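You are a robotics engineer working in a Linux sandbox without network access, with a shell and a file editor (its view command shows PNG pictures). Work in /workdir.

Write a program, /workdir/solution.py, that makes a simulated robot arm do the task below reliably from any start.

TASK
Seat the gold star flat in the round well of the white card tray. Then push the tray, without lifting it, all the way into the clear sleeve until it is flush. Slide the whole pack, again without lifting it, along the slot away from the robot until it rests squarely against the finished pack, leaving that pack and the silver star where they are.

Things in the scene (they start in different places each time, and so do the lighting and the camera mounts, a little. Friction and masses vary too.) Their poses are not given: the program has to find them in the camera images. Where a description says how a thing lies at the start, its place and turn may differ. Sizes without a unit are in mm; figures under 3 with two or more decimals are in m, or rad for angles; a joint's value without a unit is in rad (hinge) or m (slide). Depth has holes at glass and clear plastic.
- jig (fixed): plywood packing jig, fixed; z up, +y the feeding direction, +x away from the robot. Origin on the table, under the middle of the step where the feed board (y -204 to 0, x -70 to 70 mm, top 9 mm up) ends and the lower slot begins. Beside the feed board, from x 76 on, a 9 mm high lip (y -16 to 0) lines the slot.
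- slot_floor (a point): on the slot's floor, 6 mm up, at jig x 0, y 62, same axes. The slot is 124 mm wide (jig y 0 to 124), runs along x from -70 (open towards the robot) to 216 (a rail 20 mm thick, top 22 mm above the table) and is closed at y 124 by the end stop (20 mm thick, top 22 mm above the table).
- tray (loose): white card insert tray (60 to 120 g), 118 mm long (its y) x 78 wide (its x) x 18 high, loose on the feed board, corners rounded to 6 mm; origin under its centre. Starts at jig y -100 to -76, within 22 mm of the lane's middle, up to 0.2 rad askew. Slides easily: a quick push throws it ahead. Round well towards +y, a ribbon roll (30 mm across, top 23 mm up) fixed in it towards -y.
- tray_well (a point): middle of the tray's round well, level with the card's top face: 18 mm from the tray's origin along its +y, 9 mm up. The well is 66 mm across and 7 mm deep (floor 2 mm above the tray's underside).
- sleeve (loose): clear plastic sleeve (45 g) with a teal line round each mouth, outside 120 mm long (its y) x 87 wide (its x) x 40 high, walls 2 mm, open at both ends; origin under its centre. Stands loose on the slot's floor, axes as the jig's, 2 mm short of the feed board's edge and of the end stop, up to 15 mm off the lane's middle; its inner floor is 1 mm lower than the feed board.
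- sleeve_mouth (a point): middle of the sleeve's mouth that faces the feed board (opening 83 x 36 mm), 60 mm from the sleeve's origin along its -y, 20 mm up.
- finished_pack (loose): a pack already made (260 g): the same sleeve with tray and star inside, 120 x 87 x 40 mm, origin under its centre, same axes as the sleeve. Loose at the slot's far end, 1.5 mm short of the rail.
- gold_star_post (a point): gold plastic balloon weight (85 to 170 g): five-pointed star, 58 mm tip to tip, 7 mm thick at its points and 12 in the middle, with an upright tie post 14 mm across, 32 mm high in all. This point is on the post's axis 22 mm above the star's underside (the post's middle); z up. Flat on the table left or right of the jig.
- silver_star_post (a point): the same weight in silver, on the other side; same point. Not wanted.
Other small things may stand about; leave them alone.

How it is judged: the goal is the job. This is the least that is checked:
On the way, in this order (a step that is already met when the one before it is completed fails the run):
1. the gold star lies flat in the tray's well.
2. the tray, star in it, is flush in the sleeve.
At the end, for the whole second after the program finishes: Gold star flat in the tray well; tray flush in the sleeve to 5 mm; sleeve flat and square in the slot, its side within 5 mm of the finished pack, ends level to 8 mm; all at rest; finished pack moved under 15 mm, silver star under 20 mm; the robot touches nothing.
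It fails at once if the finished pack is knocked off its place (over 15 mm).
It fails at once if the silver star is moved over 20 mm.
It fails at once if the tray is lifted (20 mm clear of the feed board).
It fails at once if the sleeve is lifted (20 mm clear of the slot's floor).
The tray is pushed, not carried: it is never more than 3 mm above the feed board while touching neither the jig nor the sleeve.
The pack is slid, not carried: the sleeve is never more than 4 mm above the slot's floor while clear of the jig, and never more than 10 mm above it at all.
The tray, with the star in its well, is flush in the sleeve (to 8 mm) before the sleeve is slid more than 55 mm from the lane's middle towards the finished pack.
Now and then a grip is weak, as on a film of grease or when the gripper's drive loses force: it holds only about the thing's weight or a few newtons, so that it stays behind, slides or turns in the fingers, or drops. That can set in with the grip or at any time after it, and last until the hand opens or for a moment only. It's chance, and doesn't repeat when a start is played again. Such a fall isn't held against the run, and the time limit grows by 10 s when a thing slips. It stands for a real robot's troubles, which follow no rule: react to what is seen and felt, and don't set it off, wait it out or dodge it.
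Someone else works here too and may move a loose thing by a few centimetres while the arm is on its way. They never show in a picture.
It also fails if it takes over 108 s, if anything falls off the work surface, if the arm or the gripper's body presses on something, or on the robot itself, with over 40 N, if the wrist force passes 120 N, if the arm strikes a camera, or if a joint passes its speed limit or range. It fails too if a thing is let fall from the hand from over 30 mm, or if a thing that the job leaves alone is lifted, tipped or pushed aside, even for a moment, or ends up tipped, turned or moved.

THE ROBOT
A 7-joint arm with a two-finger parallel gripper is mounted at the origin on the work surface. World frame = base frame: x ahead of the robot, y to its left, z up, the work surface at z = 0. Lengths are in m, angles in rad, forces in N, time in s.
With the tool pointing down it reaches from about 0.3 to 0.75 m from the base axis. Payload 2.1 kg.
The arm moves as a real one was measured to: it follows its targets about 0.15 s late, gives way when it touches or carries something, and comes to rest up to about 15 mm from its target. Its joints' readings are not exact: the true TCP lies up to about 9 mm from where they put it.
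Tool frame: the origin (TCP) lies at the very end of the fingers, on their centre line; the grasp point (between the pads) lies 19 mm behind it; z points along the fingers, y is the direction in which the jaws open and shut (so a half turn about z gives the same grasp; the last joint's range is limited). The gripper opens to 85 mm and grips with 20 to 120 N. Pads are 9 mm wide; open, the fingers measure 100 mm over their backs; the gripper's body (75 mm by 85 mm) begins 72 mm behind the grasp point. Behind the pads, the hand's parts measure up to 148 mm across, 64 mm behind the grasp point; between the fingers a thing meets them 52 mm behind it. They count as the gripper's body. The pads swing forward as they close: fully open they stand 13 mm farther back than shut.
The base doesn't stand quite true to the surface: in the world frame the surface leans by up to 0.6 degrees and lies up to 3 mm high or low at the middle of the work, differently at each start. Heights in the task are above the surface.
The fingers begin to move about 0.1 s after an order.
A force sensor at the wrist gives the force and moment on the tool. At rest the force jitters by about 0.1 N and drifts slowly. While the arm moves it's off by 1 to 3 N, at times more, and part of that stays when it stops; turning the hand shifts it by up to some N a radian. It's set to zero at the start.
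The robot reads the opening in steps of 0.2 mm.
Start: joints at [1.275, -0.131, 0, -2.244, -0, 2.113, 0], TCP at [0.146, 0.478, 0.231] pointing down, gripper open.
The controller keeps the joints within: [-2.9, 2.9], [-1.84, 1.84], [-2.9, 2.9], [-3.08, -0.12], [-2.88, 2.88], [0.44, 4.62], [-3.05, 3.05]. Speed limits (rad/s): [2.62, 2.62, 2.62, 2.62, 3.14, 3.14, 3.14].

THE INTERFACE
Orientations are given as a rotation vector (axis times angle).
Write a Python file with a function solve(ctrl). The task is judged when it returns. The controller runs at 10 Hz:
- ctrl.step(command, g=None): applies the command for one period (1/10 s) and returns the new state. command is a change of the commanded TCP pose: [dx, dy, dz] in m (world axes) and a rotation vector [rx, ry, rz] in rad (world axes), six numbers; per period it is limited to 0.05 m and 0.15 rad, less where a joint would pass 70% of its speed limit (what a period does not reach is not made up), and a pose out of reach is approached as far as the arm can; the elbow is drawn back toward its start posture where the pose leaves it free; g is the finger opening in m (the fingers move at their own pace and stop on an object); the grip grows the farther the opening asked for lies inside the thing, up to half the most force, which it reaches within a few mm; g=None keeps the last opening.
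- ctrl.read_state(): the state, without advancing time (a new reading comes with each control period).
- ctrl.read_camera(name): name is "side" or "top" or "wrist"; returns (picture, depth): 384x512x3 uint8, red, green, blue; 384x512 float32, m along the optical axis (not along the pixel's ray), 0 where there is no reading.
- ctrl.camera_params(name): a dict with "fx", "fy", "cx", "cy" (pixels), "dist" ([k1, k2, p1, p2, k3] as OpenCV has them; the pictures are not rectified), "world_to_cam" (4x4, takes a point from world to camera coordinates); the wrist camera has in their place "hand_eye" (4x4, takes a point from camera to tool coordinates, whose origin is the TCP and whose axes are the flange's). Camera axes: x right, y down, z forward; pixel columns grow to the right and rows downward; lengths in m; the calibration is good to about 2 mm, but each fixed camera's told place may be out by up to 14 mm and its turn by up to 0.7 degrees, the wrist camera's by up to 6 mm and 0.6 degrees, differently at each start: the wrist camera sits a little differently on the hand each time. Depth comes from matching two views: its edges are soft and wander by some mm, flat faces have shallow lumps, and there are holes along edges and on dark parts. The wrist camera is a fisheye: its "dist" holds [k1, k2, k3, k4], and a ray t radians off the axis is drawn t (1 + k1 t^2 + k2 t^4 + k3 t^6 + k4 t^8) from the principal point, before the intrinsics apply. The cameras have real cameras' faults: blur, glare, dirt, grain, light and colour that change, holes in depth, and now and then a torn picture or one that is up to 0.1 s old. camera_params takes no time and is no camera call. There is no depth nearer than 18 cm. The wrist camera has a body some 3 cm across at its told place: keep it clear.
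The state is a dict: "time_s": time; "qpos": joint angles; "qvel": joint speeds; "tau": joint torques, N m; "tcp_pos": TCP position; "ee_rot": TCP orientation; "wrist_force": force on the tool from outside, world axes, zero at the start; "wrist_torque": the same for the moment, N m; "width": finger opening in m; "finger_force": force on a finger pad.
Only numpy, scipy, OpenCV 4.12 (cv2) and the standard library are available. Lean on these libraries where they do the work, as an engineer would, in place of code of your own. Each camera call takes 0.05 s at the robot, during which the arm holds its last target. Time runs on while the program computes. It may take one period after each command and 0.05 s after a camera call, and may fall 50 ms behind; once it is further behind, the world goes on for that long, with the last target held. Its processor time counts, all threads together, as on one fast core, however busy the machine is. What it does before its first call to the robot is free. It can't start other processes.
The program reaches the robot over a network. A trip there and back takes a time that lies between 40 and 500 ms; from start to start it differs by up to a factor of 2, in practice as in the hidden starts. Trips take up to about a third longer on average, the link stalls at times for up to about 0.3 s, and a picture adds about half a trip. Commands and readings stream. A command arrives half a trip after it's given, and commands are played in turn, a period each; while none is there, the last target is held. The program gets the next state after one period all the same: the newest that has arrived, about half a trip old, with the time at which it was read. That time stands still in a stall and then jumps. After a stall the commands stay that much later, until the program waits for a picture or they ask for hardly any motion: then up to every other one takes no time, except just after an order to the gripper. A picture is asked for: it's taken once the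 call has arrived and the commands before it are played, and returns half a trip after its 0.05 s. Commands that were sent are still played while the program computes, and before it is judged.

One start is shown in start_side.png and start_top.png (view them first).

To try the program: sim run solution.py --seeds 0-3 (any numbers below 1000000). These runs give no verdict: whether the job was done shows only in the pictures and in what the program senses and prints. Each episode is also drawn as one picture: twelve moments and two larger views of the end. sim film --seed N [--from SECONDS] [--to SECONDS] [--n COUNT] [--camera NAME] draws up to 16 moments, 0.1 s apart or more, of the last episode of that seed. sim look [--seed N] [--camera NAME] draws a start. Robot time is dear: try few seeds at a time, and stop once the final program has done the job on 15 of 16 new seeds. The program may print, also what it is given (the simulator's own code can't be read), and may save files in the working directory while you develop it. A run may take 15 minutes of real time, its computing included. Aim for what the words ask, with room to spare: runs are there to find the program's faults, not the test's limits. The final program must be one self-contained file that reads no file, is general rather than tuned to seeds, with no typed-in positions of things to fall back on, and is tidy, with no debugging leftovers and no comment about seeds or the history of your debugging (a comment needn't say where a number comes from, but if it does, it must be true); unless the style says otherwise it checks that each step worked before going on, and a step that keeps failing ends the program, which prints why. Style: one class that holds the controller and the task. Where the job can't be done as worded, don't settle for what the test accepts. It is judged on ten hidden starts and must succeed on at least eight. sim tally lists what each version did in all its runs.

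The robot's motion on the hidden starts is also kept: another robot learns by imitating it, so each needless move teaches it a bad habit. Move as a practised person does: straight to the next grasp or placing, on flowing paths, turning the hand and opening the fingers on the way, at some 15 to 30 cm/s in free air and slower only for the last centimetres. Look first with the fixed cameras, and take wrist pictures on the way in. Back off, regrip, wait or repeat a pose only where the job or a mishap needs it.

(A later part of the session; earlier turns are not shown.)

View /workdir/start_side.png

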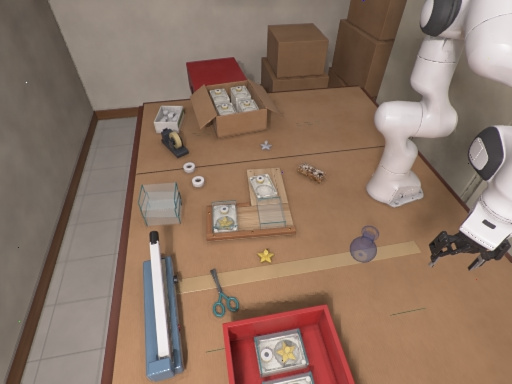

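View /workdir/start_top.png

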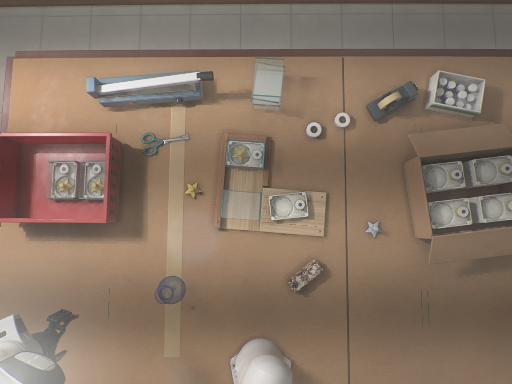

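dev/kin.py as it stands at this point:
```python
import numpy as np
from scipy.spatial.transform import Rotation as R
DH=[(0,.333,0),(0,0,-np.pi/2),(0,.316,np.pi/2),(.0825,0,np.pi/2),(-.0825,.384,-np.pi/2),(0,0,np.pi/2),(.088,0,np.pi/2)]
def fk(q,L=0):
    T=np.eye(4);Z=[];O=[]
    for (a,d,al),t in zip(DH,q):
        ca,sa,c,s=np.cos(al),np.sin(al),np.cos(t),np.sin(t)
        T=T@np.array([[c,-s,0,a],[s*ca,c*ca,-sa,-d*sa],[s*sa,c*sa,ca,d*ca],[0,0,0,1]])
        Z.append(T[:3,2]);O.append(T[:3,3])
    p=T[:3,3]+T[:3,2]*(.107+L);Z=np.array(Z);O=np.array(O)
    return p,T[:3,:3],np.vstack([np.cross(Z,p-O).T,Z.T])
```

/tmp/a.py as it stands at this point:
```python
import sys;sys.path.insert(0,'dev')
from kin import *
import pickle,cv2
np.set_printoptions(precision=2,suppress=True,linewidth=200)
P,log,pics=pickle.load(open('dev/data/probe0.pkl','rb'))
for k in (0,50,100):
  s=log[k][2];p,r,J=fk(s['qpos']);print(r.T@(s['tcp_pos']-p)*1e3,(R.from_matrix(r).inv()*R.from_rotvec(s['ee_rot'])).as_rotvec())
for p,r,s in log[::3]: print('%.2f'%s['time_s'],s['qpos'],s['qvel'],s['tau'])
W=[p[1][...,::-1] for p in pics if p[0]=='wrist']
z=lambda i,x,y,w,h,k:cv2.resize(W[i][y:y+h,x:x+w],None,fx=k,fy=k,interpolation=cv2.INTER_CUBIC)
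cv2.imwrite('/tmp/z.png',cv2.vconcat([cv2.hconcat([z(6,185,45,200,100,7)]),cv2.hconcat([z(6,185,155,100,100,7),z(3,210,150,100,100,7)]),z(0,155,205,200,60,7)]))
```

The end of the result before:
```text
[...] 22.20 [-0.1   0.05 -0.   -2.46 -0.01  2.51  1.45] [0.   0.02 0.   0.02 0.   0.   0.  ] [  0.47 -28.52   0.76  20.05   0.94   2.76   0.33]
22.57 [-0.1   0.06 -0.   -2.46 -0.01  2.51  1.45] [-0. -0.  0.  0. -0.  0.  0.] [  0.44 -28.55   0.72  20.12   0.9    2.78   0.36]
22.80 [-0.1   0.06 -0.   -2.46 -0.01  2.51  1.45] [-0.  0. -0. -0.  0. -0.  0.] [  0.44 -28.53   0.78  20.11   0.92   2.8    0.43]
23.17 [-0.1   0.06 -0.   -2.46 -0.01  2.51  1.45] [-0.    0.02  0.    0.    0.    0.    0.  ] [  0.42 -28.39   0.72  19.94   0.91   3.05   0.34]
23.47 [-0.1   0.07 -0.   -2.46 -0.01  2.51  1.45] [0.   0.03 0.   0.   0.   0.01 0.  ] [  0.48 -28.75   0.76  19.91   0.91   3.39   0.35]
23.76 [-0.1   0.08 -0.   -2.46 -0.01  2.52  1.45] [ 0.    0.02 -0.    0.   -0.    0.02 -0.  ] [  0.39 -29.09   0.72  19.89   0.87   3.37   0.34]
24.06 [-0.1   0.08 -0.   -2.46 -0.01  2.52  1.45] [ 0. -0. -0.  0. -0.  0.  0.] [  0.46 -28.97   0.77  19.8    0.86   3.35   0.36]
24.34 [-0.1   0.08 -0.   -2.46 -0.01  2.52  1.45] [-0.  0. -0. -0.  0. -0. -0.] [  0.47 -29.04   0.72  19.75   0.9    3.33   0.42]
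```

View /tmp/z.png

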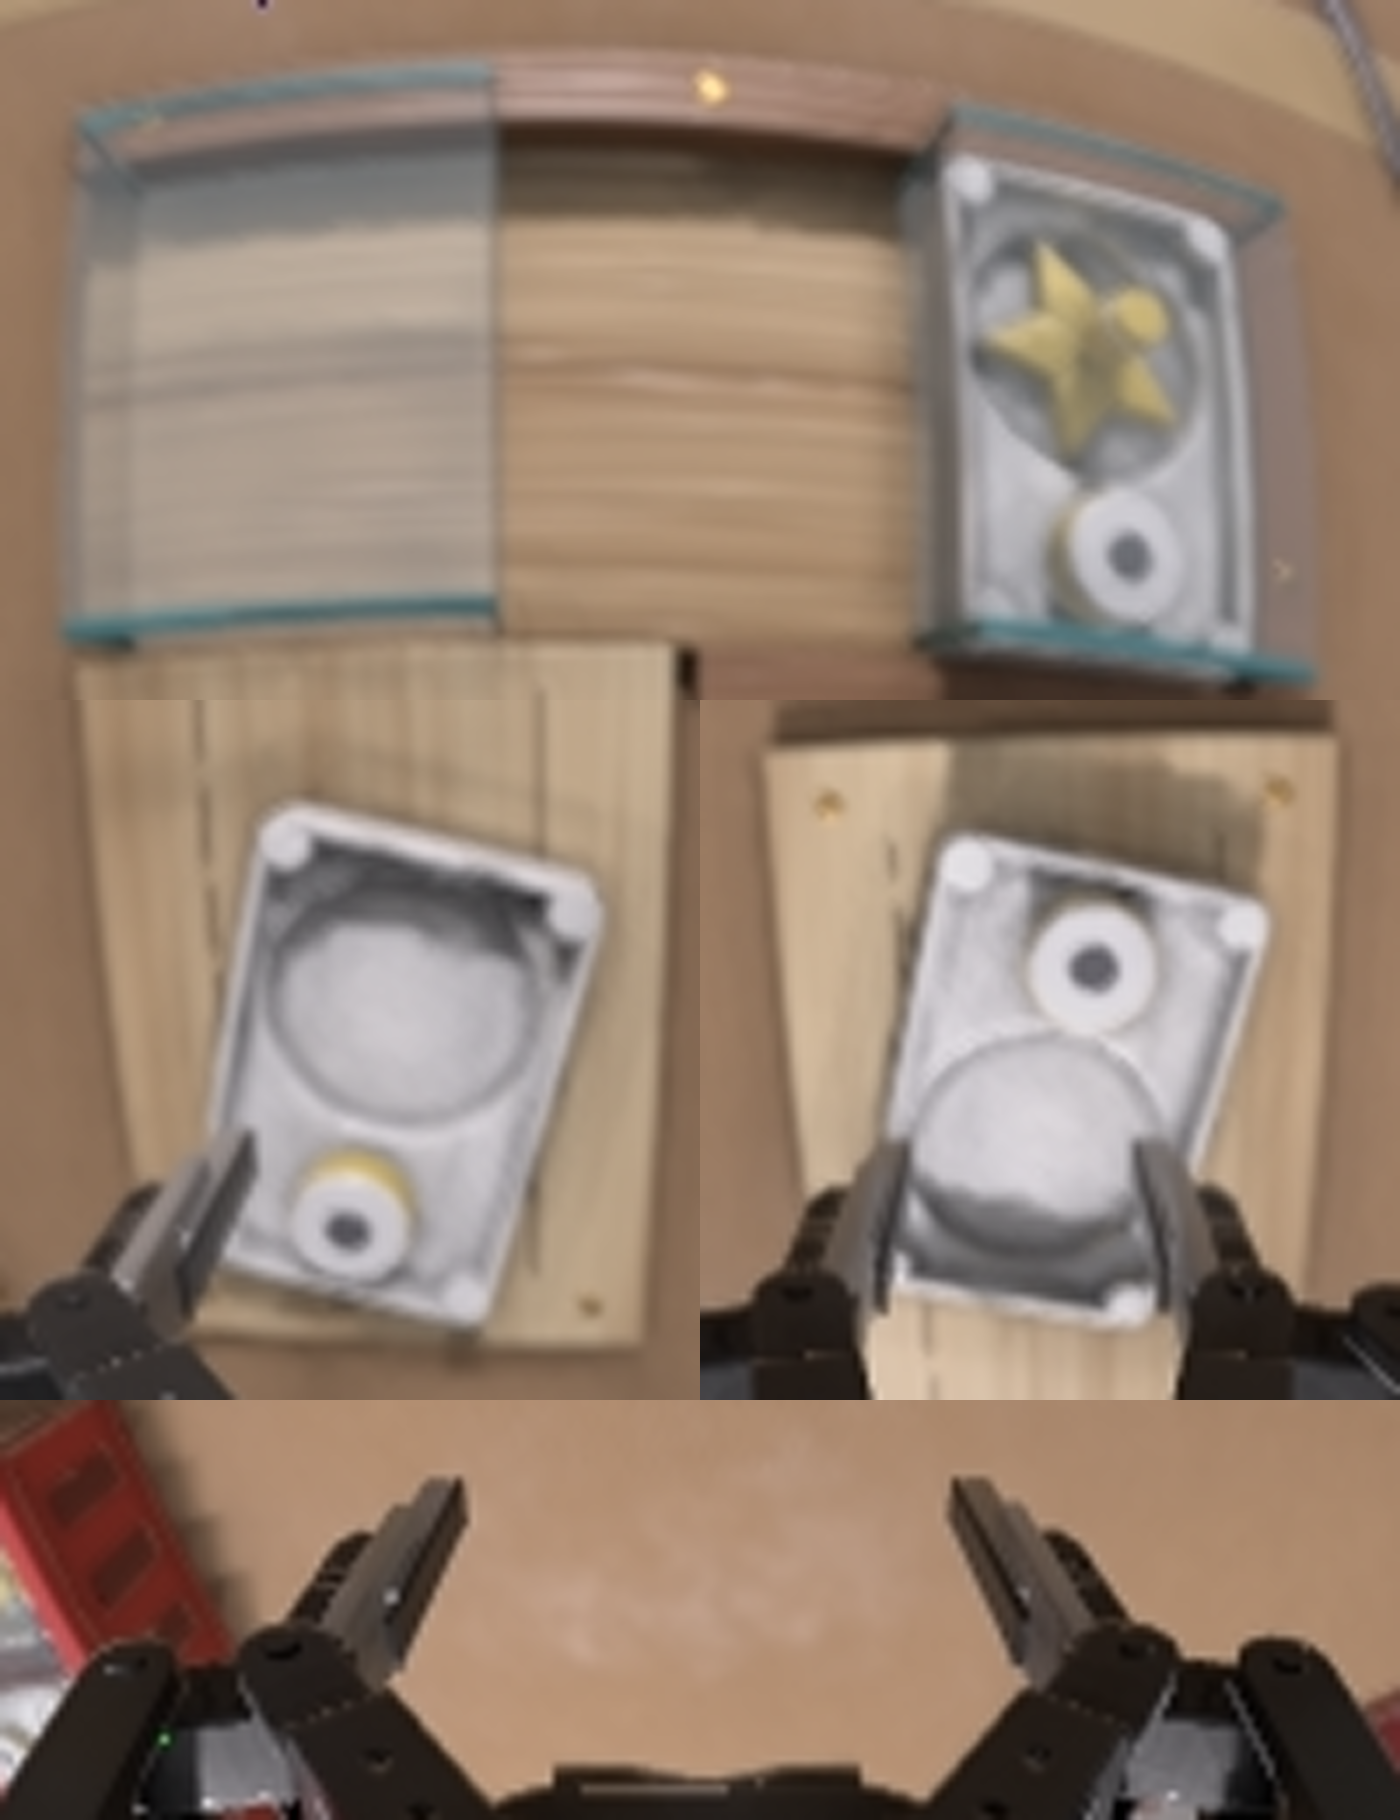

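```bash
cd /workdir; cat > /tmp/a.py <<'E'
import sys;sys.path.insert(0,'dev')
from kin import *
import pickle
from scipy.optimize import least_squares
np.set_printoptions(precision=2,suppress=True,linewidth=200)
P,log,pics=pickle.load(open('dev/data/probe0.pkl','rb'))
L=.19143
ts=np.array([s['time_s'] for _,_,s in log]);Q=np.array([s['qpos'] for _,_,s in log]);V=np.array([s['qvel'] for _,_,s in log]);TAU=np.array([s['tau'] for _,_,s in log])
C=np.array([p for p,_,_ in log]);RC=R.from_rotvec([r for _,r,_ in log])
# issue times: segmentwise regular
T=np.zeros(len(ts));seg=np.r_[0,np.cumsum(np.diff(ts)>.4)]
for k in np.unique(seg):
    m=seg==k;i=np.arange(m.sum());T[m]=np.median(ts[m]-.1*i)+.1*i
from scipy.spatial.transform import Slerp
K=[fk(q,L) for q in Q];J=np.array([k[2] for k in K]);X=np.array([k[0] for k in K]);RM=R.from_matrix([k[1] for k in K])
def err(d):
    tt=np.clip(ts-d,T[0],T[-1]);c=np.stack([np.interp(tt,T,C[:,i]) for i in range(3)],1)
    return np.c_[c-X,(Slerp(T,RC)(tt)*RM.inv()).as_rotvec()]
def grav(q):
    # regressor: each link has first moments (3)
    Tm=np.eye(4);Z=[];O=[];Rs=[]
    for (a,d,al),t in zip(DH,q):
        ca,sa,c,s=np.cos(al),np.sin(al),np.cos(t),np.sin(t)
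        Tm=Tm@np.array([[c,-s,0,a],[s*ca,c*ca,-sa,-d*sa],[s*sa,c*sa,ca,d*ca],[0,0,0,1]]);Z.append(Tm[:3,2]);Rs.append(Tm[:3,:3])
    Y=np.zeros((7,21))
    for l in range(7):
        for j in range(l+1):
            Y[j,3*l:3*l+3]=np.cross(Z[j],Rs[l].T)[:,2]
    return Y
Y=np.array([grav(q) for q in Q])
Kq=np.array([40,30,50,25,35,25,10.]);Kx=np.array([750,750,750,15,15,15.])
for d in (.1,.15,.2,.25,.3):
  e=err(d);Vx=np.einsum('nij,nj->ni',J,V)
  dq=np.array([np.linalg.pinv(j)@x for j,x in zip(J,e)])
  nul=np.array([np.linalg.svd(j)[2][-1] for j in J])
  A=[];b=[]
  for n in range(len(ts)):
    if ts[n]<4.9 :continue
    a=np.c_[np.diag(dq[n]),-np.diag(V[n]),J[n,:3].T@e[n,:3],J[n,3:].T@e[n,3:],-J[n,:3].T@Vx[n,:3],-J[n,3:].T@Vx[n,3:],Y[n],np.eye(7)]
    u=Kq*nul[n];u/=np.linalg.norm(u);Pn=np.eye(7)-np.outer(u,u)
    A.append(Pn@a);b.append(Pn@TAU[n])
  A=np.vstack(A);b=np.concatenate(b);x=np.linalg.lstsq(A,b,rcond=1e-6)[0]
  print(d,np.std(A@x-b),x[:7],x[7:14],x[14:18])
E
python3 /tmp/a.py
```

```text
0.1 0.21664407745922176 [-12.4   19.04  34.34  34.35  -0.05   7.43   0.49] [-4.68  6.38 13.74 11.31 -2.82  1.43  0.06] [56.07  0.59 10.13 -0.05]
0.15 0.20391521764631707 [-7.85 25.87 37.99 41.03 -1.05 10.38  0.71] [-3.02  8.01 14.56 12.64 -3.69  1.98  0.12] [80.87  0.72 12.39 -0.02]
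0.2 0.18672541863072545 [ 4.92 34.2  45.93 47.93 -1.33 14.43  1.1 ] [-0.05  9.66 16.15 13.5  -4.9   2.57  0.21] [119.79   0.89  15.37   0.02]
0.25 0.16529939781790828 [36.75 43.95 62.37 52.36  0.1  19.72  1.77] [ 4.76 10.92 18.52 13.03 -6.28  3.02  0.35] [180.01   1.07  18.47   0.05]
0.3 0.14092960778696437 [104.98  52.1   97.45  52.21   5.67  25.7    2.97] [11.08 10.74 21.02 10.95 -8.12  3.14  0.54] [264.94   0.96  20.58  -0.  ]
```

```bash
cd /workdir; cat > /tmp/a.py <<'E'
import sys;sys.path.insert(0,'dev')
import pickle,cv2,numpy as np
from scipy.spatial.transform import Rotation as R
np.set_printoptions(precision=2,suppress=True,linewidth=200)
P,log,pics=pickle.load(open('dev/data/probe0.pkl','rb'))
uv=np.stack(np.meshgrid(np.arange(512.),np.arange(384.)),-1).reshape(-1,1,2)
out=[]
for n,im,d,s,s2 in pics:
    c=P[n];K=np.array([[c['fx'],0,c['cx']],[0,c['fy'],c['cy']],[0,0,1]])
    if n=='wrist':
        r=cv2.fisheye.undistortPoints(uv,K,c['dist']);T=np.eye(4);T[:3,:3]=R.from_rotvec(s['ee_rot']).as_matrix();T[:3,3]=s['tcp_pos'];T=T@c['hand_eye']
    else: r=cv2.undistortPoints(uv,K,c['dist']);T=np.linalg.inv(c['world_to_cam'])
    X=np.c_[r[:,0],np.ones(len(r))]*d.reshape(-1,1)@T[:3,:3].T+T[:3,3]
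    m=(d.ravel()>0)&(abs(X[:,0]-.45)<.3)&(abs(X[:,1])<.45);A=np.c_[X[:,0]-.45,X[:,1],np.ones(len(X))];k=np.array([0,0,np.median(X[m,2])])
    for t in(.02,.008,.004,.003):
        mm=m&(abs(X[:,2]-A@k)<t);k=np.linalg.lstsq(A[mm],X[mm,2],rcond=None)[0]
    h=(X[:,2]-A@k);print(n,np.degrees(k[:2]),k[2]*1e3,h[mm].std()*1e3,T[:3,3])
    if n=='top' and not out:
        for name,box in dict(cup=(.2,.35,-.05,.1),bin=(.35,.8,.38,.7),box=(.3,.7,-.7,-.38),bar=(.2,.33,-.25,-.05)).items():
            q=(d.ravel()>0)&(X[:,0]>box[0])&(X[:,0]<box[1])&(X[:,1]>box[2])&(X[:,1]<box[3])&(h>.02)
            if q.any():print(name,np.percentile(np.c_[X[q,:2],h[q]],[1,99],axis=0).T*1e3)
    o=cv2.applyColorMap(np.clip((h.reshape(384,512)+.006)/.046*255,0,255).astype(np.uint8),cv2.COLORMAP_TURBO);o[d==0]=0
    f=np.log(im.astype(np.float32)+8);r_,g_,b_=f[...,0],f[...,1],f[...,2]
    g=lambda a,lo,hi:cv2.cvtColor(np.clip((a-lo)/(hi-lo)*255,0,255).astype(np.uint8),8)
    out.append(cv2.hconcat([o,g(b_-r_,-.8,.3),g(g_-.7*r_-.3*b_,-.15,.3)]))
cv2.imwrite('/tmp/z.png',cv2.vconcat([out[i] for i in(0,3,4,8)]))
E
python3 /tmp/a.py
```

View /tmp/z.png

```text
top [ 0.45 -0.25] 2.8562084016911014 1.635897173253487 [ 0.39 -0.01  1.21]
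bin [[420.75 719.06]
 [444.97 696.69]
 [ 20.61 105.5 ]]
box [[ 317.51  694.97]
 [-697.75 -468.97]
 [  22.54  126.98]]
bar [[ 229.31  307.77]
 [-188.59 -104.88]
 [  20.56   33.46]]
side [ 0.78 -0.44] 3.6786042515826454 1.6190867682573868 [0.66 0.78 0.88]
wrist [1.52 0.84] 1.7049109357234424 1.2938278575606734 [0.12 0.4  0.4 ]
wrist [ 1.62 -0.19] 3.757046097880035 1.1836404121682402 [0.36 0.2  0.37]
wrist [ 1.63 -0.3 ] 2.6551564710430107 1.0970190690109936 [0.38 0.   0.27]
top [ 0.39 -0.26] 2.925353574943182 1.6358767807876349 [ 0.39 -0.01  1.21]
side [ 0.72 -0.46] 3.721737511402518 1.6136365998161566 [0.66 0.78 0.88]
wrist [ 1.57 -0.01] 1.871446164208549 0.8831757559580197 [ 0.45 -0.16  0.25]
wrist [1.25 0.07] 2.1881711811483626 1.4507600625805852 [0.46 0.   0.25]
wrist [ 1.22 -0.09] 2.251007890179932 1.3710516290548698 [0.46 0.03 0.25]
wrist [1.71 0.16] 3.6931770186158834 1.5965314658252914 [0.48 0.03 0.24]
```

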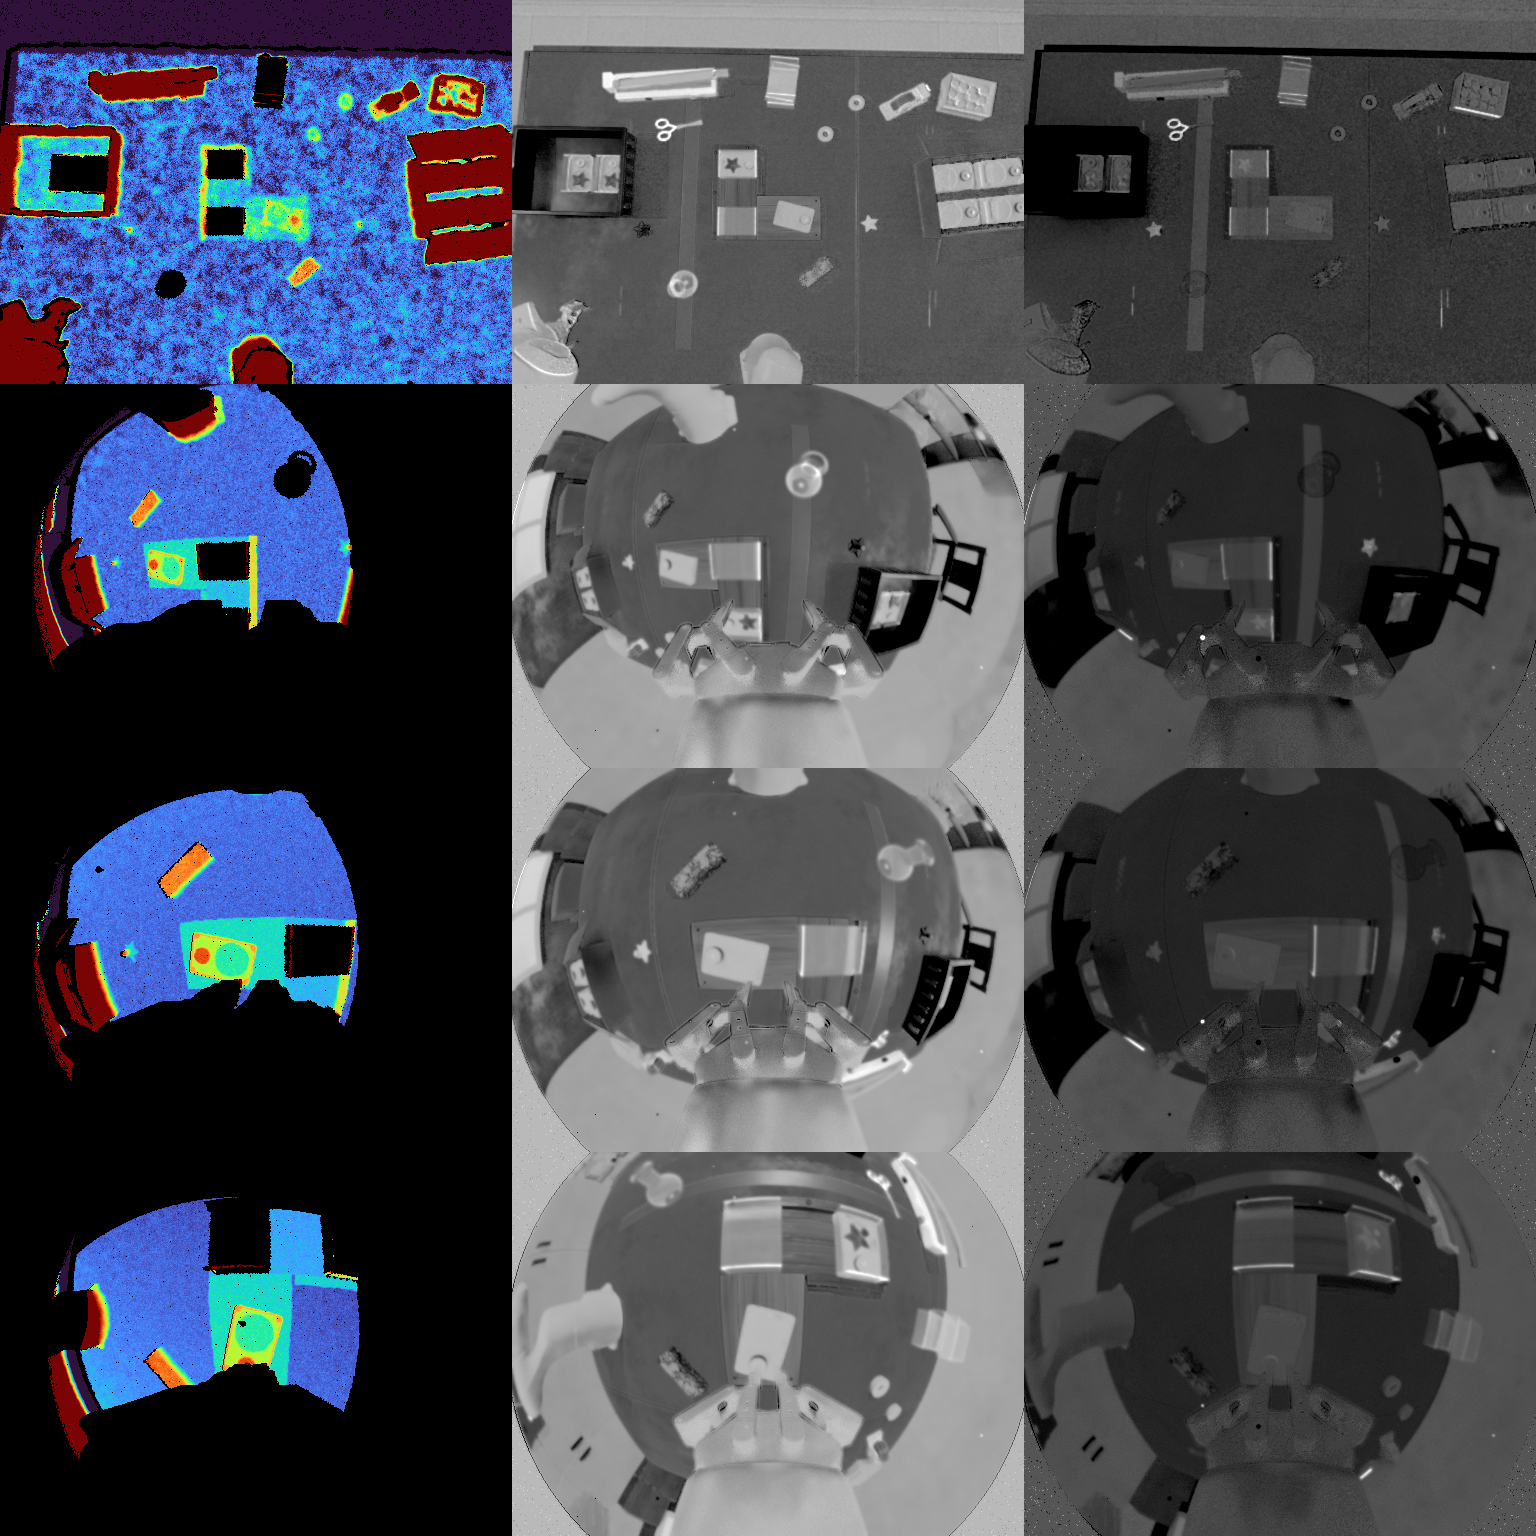

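```bash
cd /workdir; cat > /tmp/b.py <<'E'
import sys;sys.path.insert(0,'dev')
from kin import *
import pickle,cv2
np.set_printoptions(precision=2,suppress=True,linewidth=200)
P,log,pics=pickle.load(open('dev/data/probe0.pkl','rb'))
c=P['wrist'];K=np.array([[c['fx'],0,c['cx']],[0,c['fy'],c['cy']],[0,0,1]]);H=np.linalg.inv(c['hand_eye'])
im=pics[2][1][...,::-1];k=16;x0,y0=205,208
o=cv2.resize(im[y0:y0+40,x0:x0+100],None,fx=k,fy=k,interpolation=cv2.INTER_CUBIC)
for s in(-1,1):
  for x,y,z in [(-4.5,42.65,-13),(4.5,42.65,-13),(-4.5,49,-13),(4.5,42.65,-45),(-4.5,42.65,-45),(-4.5,49,-45)]:
    p=H@[x/1e3,s*y/1e3,z/1e3,1];u=cv2.fisheye.projectPoints(p[None,None,:3],np.zeros(3),np.zeros(3),K,c['dist'])[0][0,0]
    cv2.circle(o,(int((u[0]-x0+.5)*k),int((u[1]-y0+.5)*k)),4,(0,255,0),-1)
cv2.imwrite('/tmp/z.png',o)
E
python3 /tmp/b.py
cat > /tmp/a.py <<'E'
import sys;sys.path.insert(0,'dev')
from kin import *
import pickle
from scipy.spatial.transform import Slerp
np.set_printoptions(precision=2,suppress=True,linewidth=200)
P,log,pics=pickle.load(open('dev/data/probe0.pkl','rb'))
L=.19143
ts=np.array([s['time_s'] for _,_,s in log]);Q=np.array([s['qpos'] for _,_,s in log]);V=np.array([s['qvel'] for _,_,s in log]);TAU=np.array([s['tau'] for _,_,s in log])
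C=np.array([p for p,_,_ in log]);RC=R.from_rotvec([r for _,r,_ in log])
T=np.zeros(len(ts));seg=np.r_[0,np.cumsum(np.diff(ts)>.4)]
for k in np.unique(seg):
    m=seg==k;i=np.arange(m.sum());T[m]=np.median(ts[m]-.1*i)+.1*i
K=[fk(q,L) for q in Q];J=np.array([k[2] for k in K]);X=np.array([k[0] for k in K]);RM=R.from_matrix([k[1] for k in K])
def err(d):
    tt=np.clip(ts-d,T[0],T[-1]);c=np.stack([np.interp(tt,T,C[:,i]) for i in range(3)],1)
    return np.c_[c-X,(Slerp(T,RC)(tt)*RM.inv()).as_rotvec()]
e=err(.3)
for n in range(28,len(ts),2):
    j=J[n];idx=[0,1,3,4,5,6]
    print('%.2f'%ts[n],np.linalg.solve(j[:,idx],e[n])*1e3,V[n]*1e3,TAU[n])
E
python3 /tmp/a.py | awk 'NR<40||NR>62'
```

View /tmp/z.png

```text
4.15 [-0.46 13.81 12.04  8.43 11.58 26.51] [-65.46  75.59  -0.97  63.68   0.92   0.06  77.07] [  0.08 -25.17   2.65  23.52   1.33   3.21   0.37]
4.34 [ 1.17  8.45  7.29  9.65 11.55 15.89] [-61.57  -0.86  86.5   -0.16  -0.9    0.03  37.29] [ -0.76 -25.15   2.01  23.67   1.4    3.14   0.39]
5.04 [-0.78  9.85  7.25 16.26 11.75  7.76] [-4.38 -1.44  3.19 -0.71  0.04 -0.2  -0.02] [ -0.74 -25.18   1.71  23.52   1.59   3.09   0.35]
5.22 [-0.71  9.86  7.25 16.32 11.75  7.71] [-10.47   0.25  11.68  -0.53  -1.47  -0.99   0.51] [ -0.89 -25.08   1.87  23.45   1.65   3.06   0.29]
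5.41 [-15.7    5.88  -8.55  15.76  24.2   -8.09] [-80.8   12.23  42.48  -0.08  -0.58   0.72   0.25] [ -1.64 -24.81   0.93  22.38   1.58   3.05   0.09]
5.62 [-39.69  -6.32 -42.54  11.81  56.61 -48.43] [-218.47   12.46    1.04 -137.45    0.53   95.48 -131.14] [ -2.02 -24.75  -0.33  21.2    1.09   3.19  -0.42]
5.81 [-52.99  -8.84 -53.07   8.13  71.6  -68.89] [-277.79    0.37  -73.92 -243.75    0.01  226.59 -309.23] [ -1.67 -24.72  -1.02  21.42   0.84   3.21  -0.35]
5.97 [-57.08  -2.24 -49.82   5.36  75.94 -75.91] [-280.5    17.07 -141.34 -253.24    0.73  274.98 -387.98] [ -1.21 -24.11  -0.38  21.08   0.64   3.22  -0.38]
6.21 [-55.11  14.07 -33.4    7.16  73.23 -78.87] [-283.55   88.86 -149.32 -191.44    1.26  292.69 -420.19] [ -0.91 -23.6    0.03  20.67   0.63   3.27  -0.36]
6.44 [-44.46  23.24 -16.94  17.66  62.54 -74.35] [-245.49  134.93  -86.86  -89.14    0.01  234.55 -350.98] [ -0.73 -23.95   0.14  20.06   1.     3.24  -0.35]
6.58 [-31.58  21.2  -10.02  24.64  52.19 -64.02] [-227.11  136.68  -44.16  -47.37    0.3   187.93 -293.59] [ -0.49 -24.47   0.18  19.79   1.42   3.22  -0.41]
6.82 [ -3.37   5.08  -5.58  25.73  30.38 -32.66] [-60.18  48.12   0.68   0.78  25.97  55.72 -95.19] [ -0.28 -25.44   1.34  19.66   1.43   3.27  -0.35]
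7.03 [ -1.54   2.58  -5.5   23.77  26.36 -26.44] [-71.54   1.15  92.76   0.4    6.53   4.38   0.42] [ -1.05 -25.31   1.12  19.51   1.46   3.23  -0.35]
8.17 [ -2.64   3.17  -5.52  24.07  26.3  -26.95] [-10.46   0.7    9.49  -0.12   0.07  -0.34  -0.95] [ -0.99 -25.52   0.95  19.53   1.49   3.22  -0.34]
8.80 [ -2.58   3.25  -5.53  24.08  26.31 -26.91] [-4.1   0.07  4.79 -0.48  0.7   0.14 -0.02] [ -1.04 -25.62   0.89  19.47   1.51   3.24  -0.44]
9.04 [ -2.81   3.3   -5.56  24.06  26.4  -29.  ] [-17.83  -0.32  19.96   0.08   2.37   0.2   -0.11] [ -1.11 -25.59   1.06  19.45   1.47   3.25  -0.44]
9.18 [ -5.56   3.97  -5.96  23.9   27.63 -54.76] [-63.37   0.26  59.52   0.44   3.72   0.35 -64.47] [ -1.17 -25.56   0.92  19.38   1.53   3.17  -0.37]
9.44 [ -12.66    7.6    -7.52   23.51   33.64 -142.71] [ -97.89    9.56   27.71   -2.47    7.03    9.6  -557.72] [ -1.22 -25.19   0.65  19.13   1.47   3.26  -0.45]
9.64 [ -15.2     9.46   -7.49   22.     36.04 -204.2 ] [ -90.57   25.61    6.44   -2.92   16.68   27.18 -682.05] [ -0.75 -25.41   1.21  19.15   1.38   3.25  -0.43]
9.84 [ -21.12   11.29   -7.4    21.71   38.1  -268.33] [ -107.48    32.68    -0.54    -0.98    13.86    34.7  -1061.48] [ -1.36 -25.49   0.54  19.01   1.46   3.29  -0.46]
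10.03 [ -21.61   12.82   -6.17   21.2    38.25 -293.55] [ -130.81    41.3     -0.58    -0.13    21.09    43.38 -1220.62] [ -0.96 -25.75   0.58  19.     1.46   3.23  -0.21]
10.24 [ -21.85   14.9    -3.45   20.95   37.07 -306.22] [ -125.33    42.09     0.07    -0.54    21.26    44.04 -1290.57] [ -1.2  -25.86   0.56  19.09   1.39   3.25  -0.51]
10.41 [ -19.84   16.38   -0.52   21.13   34.87 -292.02] [ -126.58    41.85    -0.83     0.3     21.44    43.77 -1272.79] [ -1.07 -26.05   0.73  19.44   1.39   3.24  -0.41]
10.64 [ -14.79   17.65    3.86   21.6    30.46 -243.37] [ -124.6     36.31    24.34     1.7     17.84    38.88 -1102.27] [ -0.94 -26.28   0.83  19.62   1.29   3.27  -0.31]
10.82 [ -10.36   17.61    6.71   21.83   26.54 -184.98] [-115.84   27.95   42.5     0.36   12.21   30.55 -866.58] [ -0.95 -26.44   0.81  19.91   1.33   3.28  -0.36]
11.03 [ -3.75  15.61   7.79  21.92  22.6  -97.48] [ -94.03   18.83   56.79    6.85    4.78   11.46 -509.4 ] [ -0.86 -26.62   0.85  19.98   1.37   3.31  -0.32]
11.22 [ -0.75  13.33   6.71  21.79  21.24 -38.8 ] [ -64.08    4.82   67.29    4.07   -0.15   -0.65 -118.6 ] [ -0.97 -26.78   0.7   19.91   1.38   3.32  -0.36]
11.90 [ -2.05  12.99   6.5   20.14  21.14 -25.37] [-13.67   0.28  12.78  -0.05  -0.41   0.    -0.72] [ -1.08 -26.87   0.53  19.96   1.27   3.31  -0.34]
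12.14 [ -2.06  12.99   6.5   20.08  21.14 -25.31] [-1.42  0.03 -0.25 -0.3  -0.72 -0.72  0.45] [ -1.12 -26.87   0.62  20.     1.23   3.29  -0.31]
12.33 [-2.1  13.02  6.57 20.15 21.01 -8.12] [-37.19  -0.29  33.51  -0.87   0.54  -0.93   0.31] [ -1.23 -26.91   0.51  19.88   1.33   3.31  -0.12]
12.54 [-0.02 13.21  6.95 17.3  20.43 87.01] [-43.53  -0.09  29.55  -0.39  16.71  -0.48 318.63] [ -1.06 -26.89   0.71  19.93   1.3    3.28   0.54]
12.75 [ -0.22  13.41   7.34  17.67  19.83 195.47] [-23.14   0.75  26.07   0.64   0.63   0.97 608.54] [ -1.26 -26.93   0.51  19.92   1.42   3.27   0.53]
12.91 [ -0.81  13.53   7.58  18.15  19.29 253.65] [-22.38   0.32  23.16   0.44   0.81   1.49 944.42] [ -1.18 -26.92   0.51  19.89   1.31   3.38   0.49]
13.12 [ -1.09  13.62   7.75  18.34  18.65 295.68] [ -18.13   -0.49   18.45   -0.39    0.74    2.74 1191.7 ] [ -1.16 -26.92   0.59  19.85   1.28   3.29   0.48]
13.32 [ -1.26  13.62   7.78  18.17  18.24 304.19] [ -15.25   -0.4    16.21   -0.09    0.22    0.62 1287.12] [ -1.21 -26.95   0.58  19.82   1.22   3.19   0.47]
13.52 [ -1.35  13.55   7.67  17.7   18.13 282.47] [ -14.89    0.76   14.79   -0.33   -0.28    0.28 1249.65] [ -1.15 -26.94   0.56  19.77   1.23   3.26   0.47]
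13.73 [ -1.3   13.4    7.42  16.84  18.4  224.91] [ -17.4     0.19   17.79   -0.53    1.14   -0.84 1069.19] [ -1.15 -26.92   0.61  19.87   1.18   3.27   0.39]
13.90 [ -1.18  13.24   7.14  15.88  18.8  155.6 ] [-21.36   1.    20.38   1.5    0.16  -0.22 809.97] [ -1.13 -26.93   0.64  19.83   1.1    3.3    0.37]
14.13 [-0.93 13.02  6.79 14.51 19.31 62.76] [-26.64   0.37  26.82   0.63  -0.25   0.23 328.39] [ -1.15 -26.96   0.61  19.82   1.17   3.3    0.3 ]
20.07 [ 3.06  1.25 -6.3   8.59 22.79 11.88] [ 0.91  0.11 -0.28 -0.32 -0.46 -0.3  -1.17] [  0.26 -27.33   0.65  18.59   0.9    2.96   0.36]
20.27 [ 3.06  1.28 -6.26  8.6  22.78 11.88] [ 0.41  0.17 -1.05 -0.85 -0.37 -0.35 -0.97] [  0.21 -27.32   0.66  18.59   0.87   3.02   0.35]
20.45 [ 3.18  2.57 -4.57  8.62 22.38 11.98] [-0.58 -0.77  0.31 -0.18 -0.39  0.04  0.5 ] [  0.23 -27.33   0.63  18.65   0.89   3.02   0.4 ]
20.63 [ 3.48  5.93 -0.19  8.69 21.36 12.17] [-0.16  0.17  0.66 -0.19  1.3   0.2   0.61] [  0.3  -27.27   0.73  19.06   0.98   3.1    0.38]
20.87 [ 3.66 12.37  8.22  8.78 19.39 12.28] [-0.86  0.55  2.8   1.1   0.56  0.98  2.43] [  0.29 -27.19   0.73  19.94   0.92   3.22   0.39]
21.06 [ 3.77 18.23 14.44  8.83 17.39 12.34] [-0.79 14.31  3.49 28.95 -0.58  0.21  3.37] [  0.33 -26.96   0.79  20.04   0.92   3.19   0.33]
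21.27 [ 3.88 20.23 16.72  8.86 14.91 12.42] [-1.55 36.77  4.06 44.56 -0.07 -0.52  3.71] [  0.32 -27.24   0.72  20.02   0.95   3.15   0.37]
21.46 [ 3.93 19.46 17.12  8.89 12.54 12.43] [ 0.79 41.6   2.92 47.85 -0.17  0.12  2.4 ] [  0.37 -27.67   0.76  20.1    0.91   3.01   0.43]
21.66 [ 3.93 18.43 16.84  8.89 10.22 12.41] [ 0.39 36.66  3.81 43.84  0.77  0.27  3.28] [  0.42 -27.88   0.72  20.07   0.92   3.     0.33]
21.87 [ 3.88 17.11 16.02  8.88  8.21 12.36] [ 0.08 30.09  1.64 37.5  -1.35 -1.27  2.53] [  0.42 -28.2    0.74  20.06   0.93   2.92   0.32]
22.07 [ 3.81 15.25 14.41  8.86  6.9  12.27] [ 1.56 23.76  1.96 28.12 -0.47  0.54  1.24] [  0.46 -28.4    0.74  20.11   0.94   2.77   0.35]
22.20 [ 3.72 13.64 12.76  8.84  6.49 12.19] [ 0.01 15.14  1.38 19.25  0.64  0.    1.28] [  0.47 -28.52   0.76  20.05   0.94   2.76   0.33]
22.47 [ 3.63 11.53 10.62  8.83  6.39 12.08] [ 0.43  2.45  0.21  2.23 -0.36 -0.48 -0.11] [  0.43 -28.56   0.75  20.11   0.93   2.78   0.34]
22.67 [ 3.64 11.5  10.59  8.83  6.39 12.08] [-0.18  0.07  0.07  0.69  0.28  0.7  -0.48] [  0.46 -28.64   0.7   20.08   0.9    2.83   0.4 ]
22.80 [ 3.63 11.77 10.55  8.82  6.7  12.08] [-0.32  0.59 -1.6  -0.12  0.06 -0.41  0.  ] [  0.44 -28.53   0.78  20.11   0.92   2.8    0.43]
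23.06 [ 3.62 15.49  9.74  8.81 12.12 12.1 ] [-0.36 12.35  0.23 -0.11  0.39 -0.81  0.95] [  0.47 -28.36   0.78  19.92   0.93   2.92   0.41]
23.27 [ 3.59 17.59  8.64  8.86 19.91 12.05] [ 0.27 29.13  0.54 -0.08  0.72  0.64 -0.38] [  0.41 -28.51   0.69  20.     0.97   3.12   0.31]
23.47 [ 3.57 17.63  7.28  8.93 26.94 11.96] [ 0.31 31.98  0.4   2.19  0.   10.75  0.92] [  0.48 -28.75   0.76  19.91   0.91   3.39   0.35]
23.65 [ 3.57 15.72  6.6   8.98 27.11 11.88] [ 1.22 30.06 -1.02 -1.02 -0.05 27.33  0.72] [  0.46 -28.96   0.74  19.88   0.93   3.39   0.4 ]
23.82 [ 3.57 12.48  6.48  9.03 24.19 11.82] [ 0.94 14.97  1.2   1.8   0.24 11.85 -1.24] [  0.43 -29.09   0.73  19.88   0.89   3.31   0.43]
24.06 [ 3.58 11.65  5.99  9.03 23.48 11.81] [ 0.17 -0.42 -0.59  2.26 -0.29  0.24  0.22] [  0.46 -28.97   0.77  19.8    0.86   3.35   0.36]
24.26 [ 3.57 11.65  5.89  9.03 23.48 11.81] [-0.09  0.21  0.55  0.02 -0.46  0.15  0.01] [  0.48 -29.02   0.78  19.77   0.91   3.35   0.42]
24.43 [ 3.57 11.65  5.89  9.03 23.48 11.81] [ 0.15 -0.23  0.01 -0.01  1.   -0.69 -0.42] [  0.42 -29.05   0.72  19.8    0.86   3.33   0.35]
```

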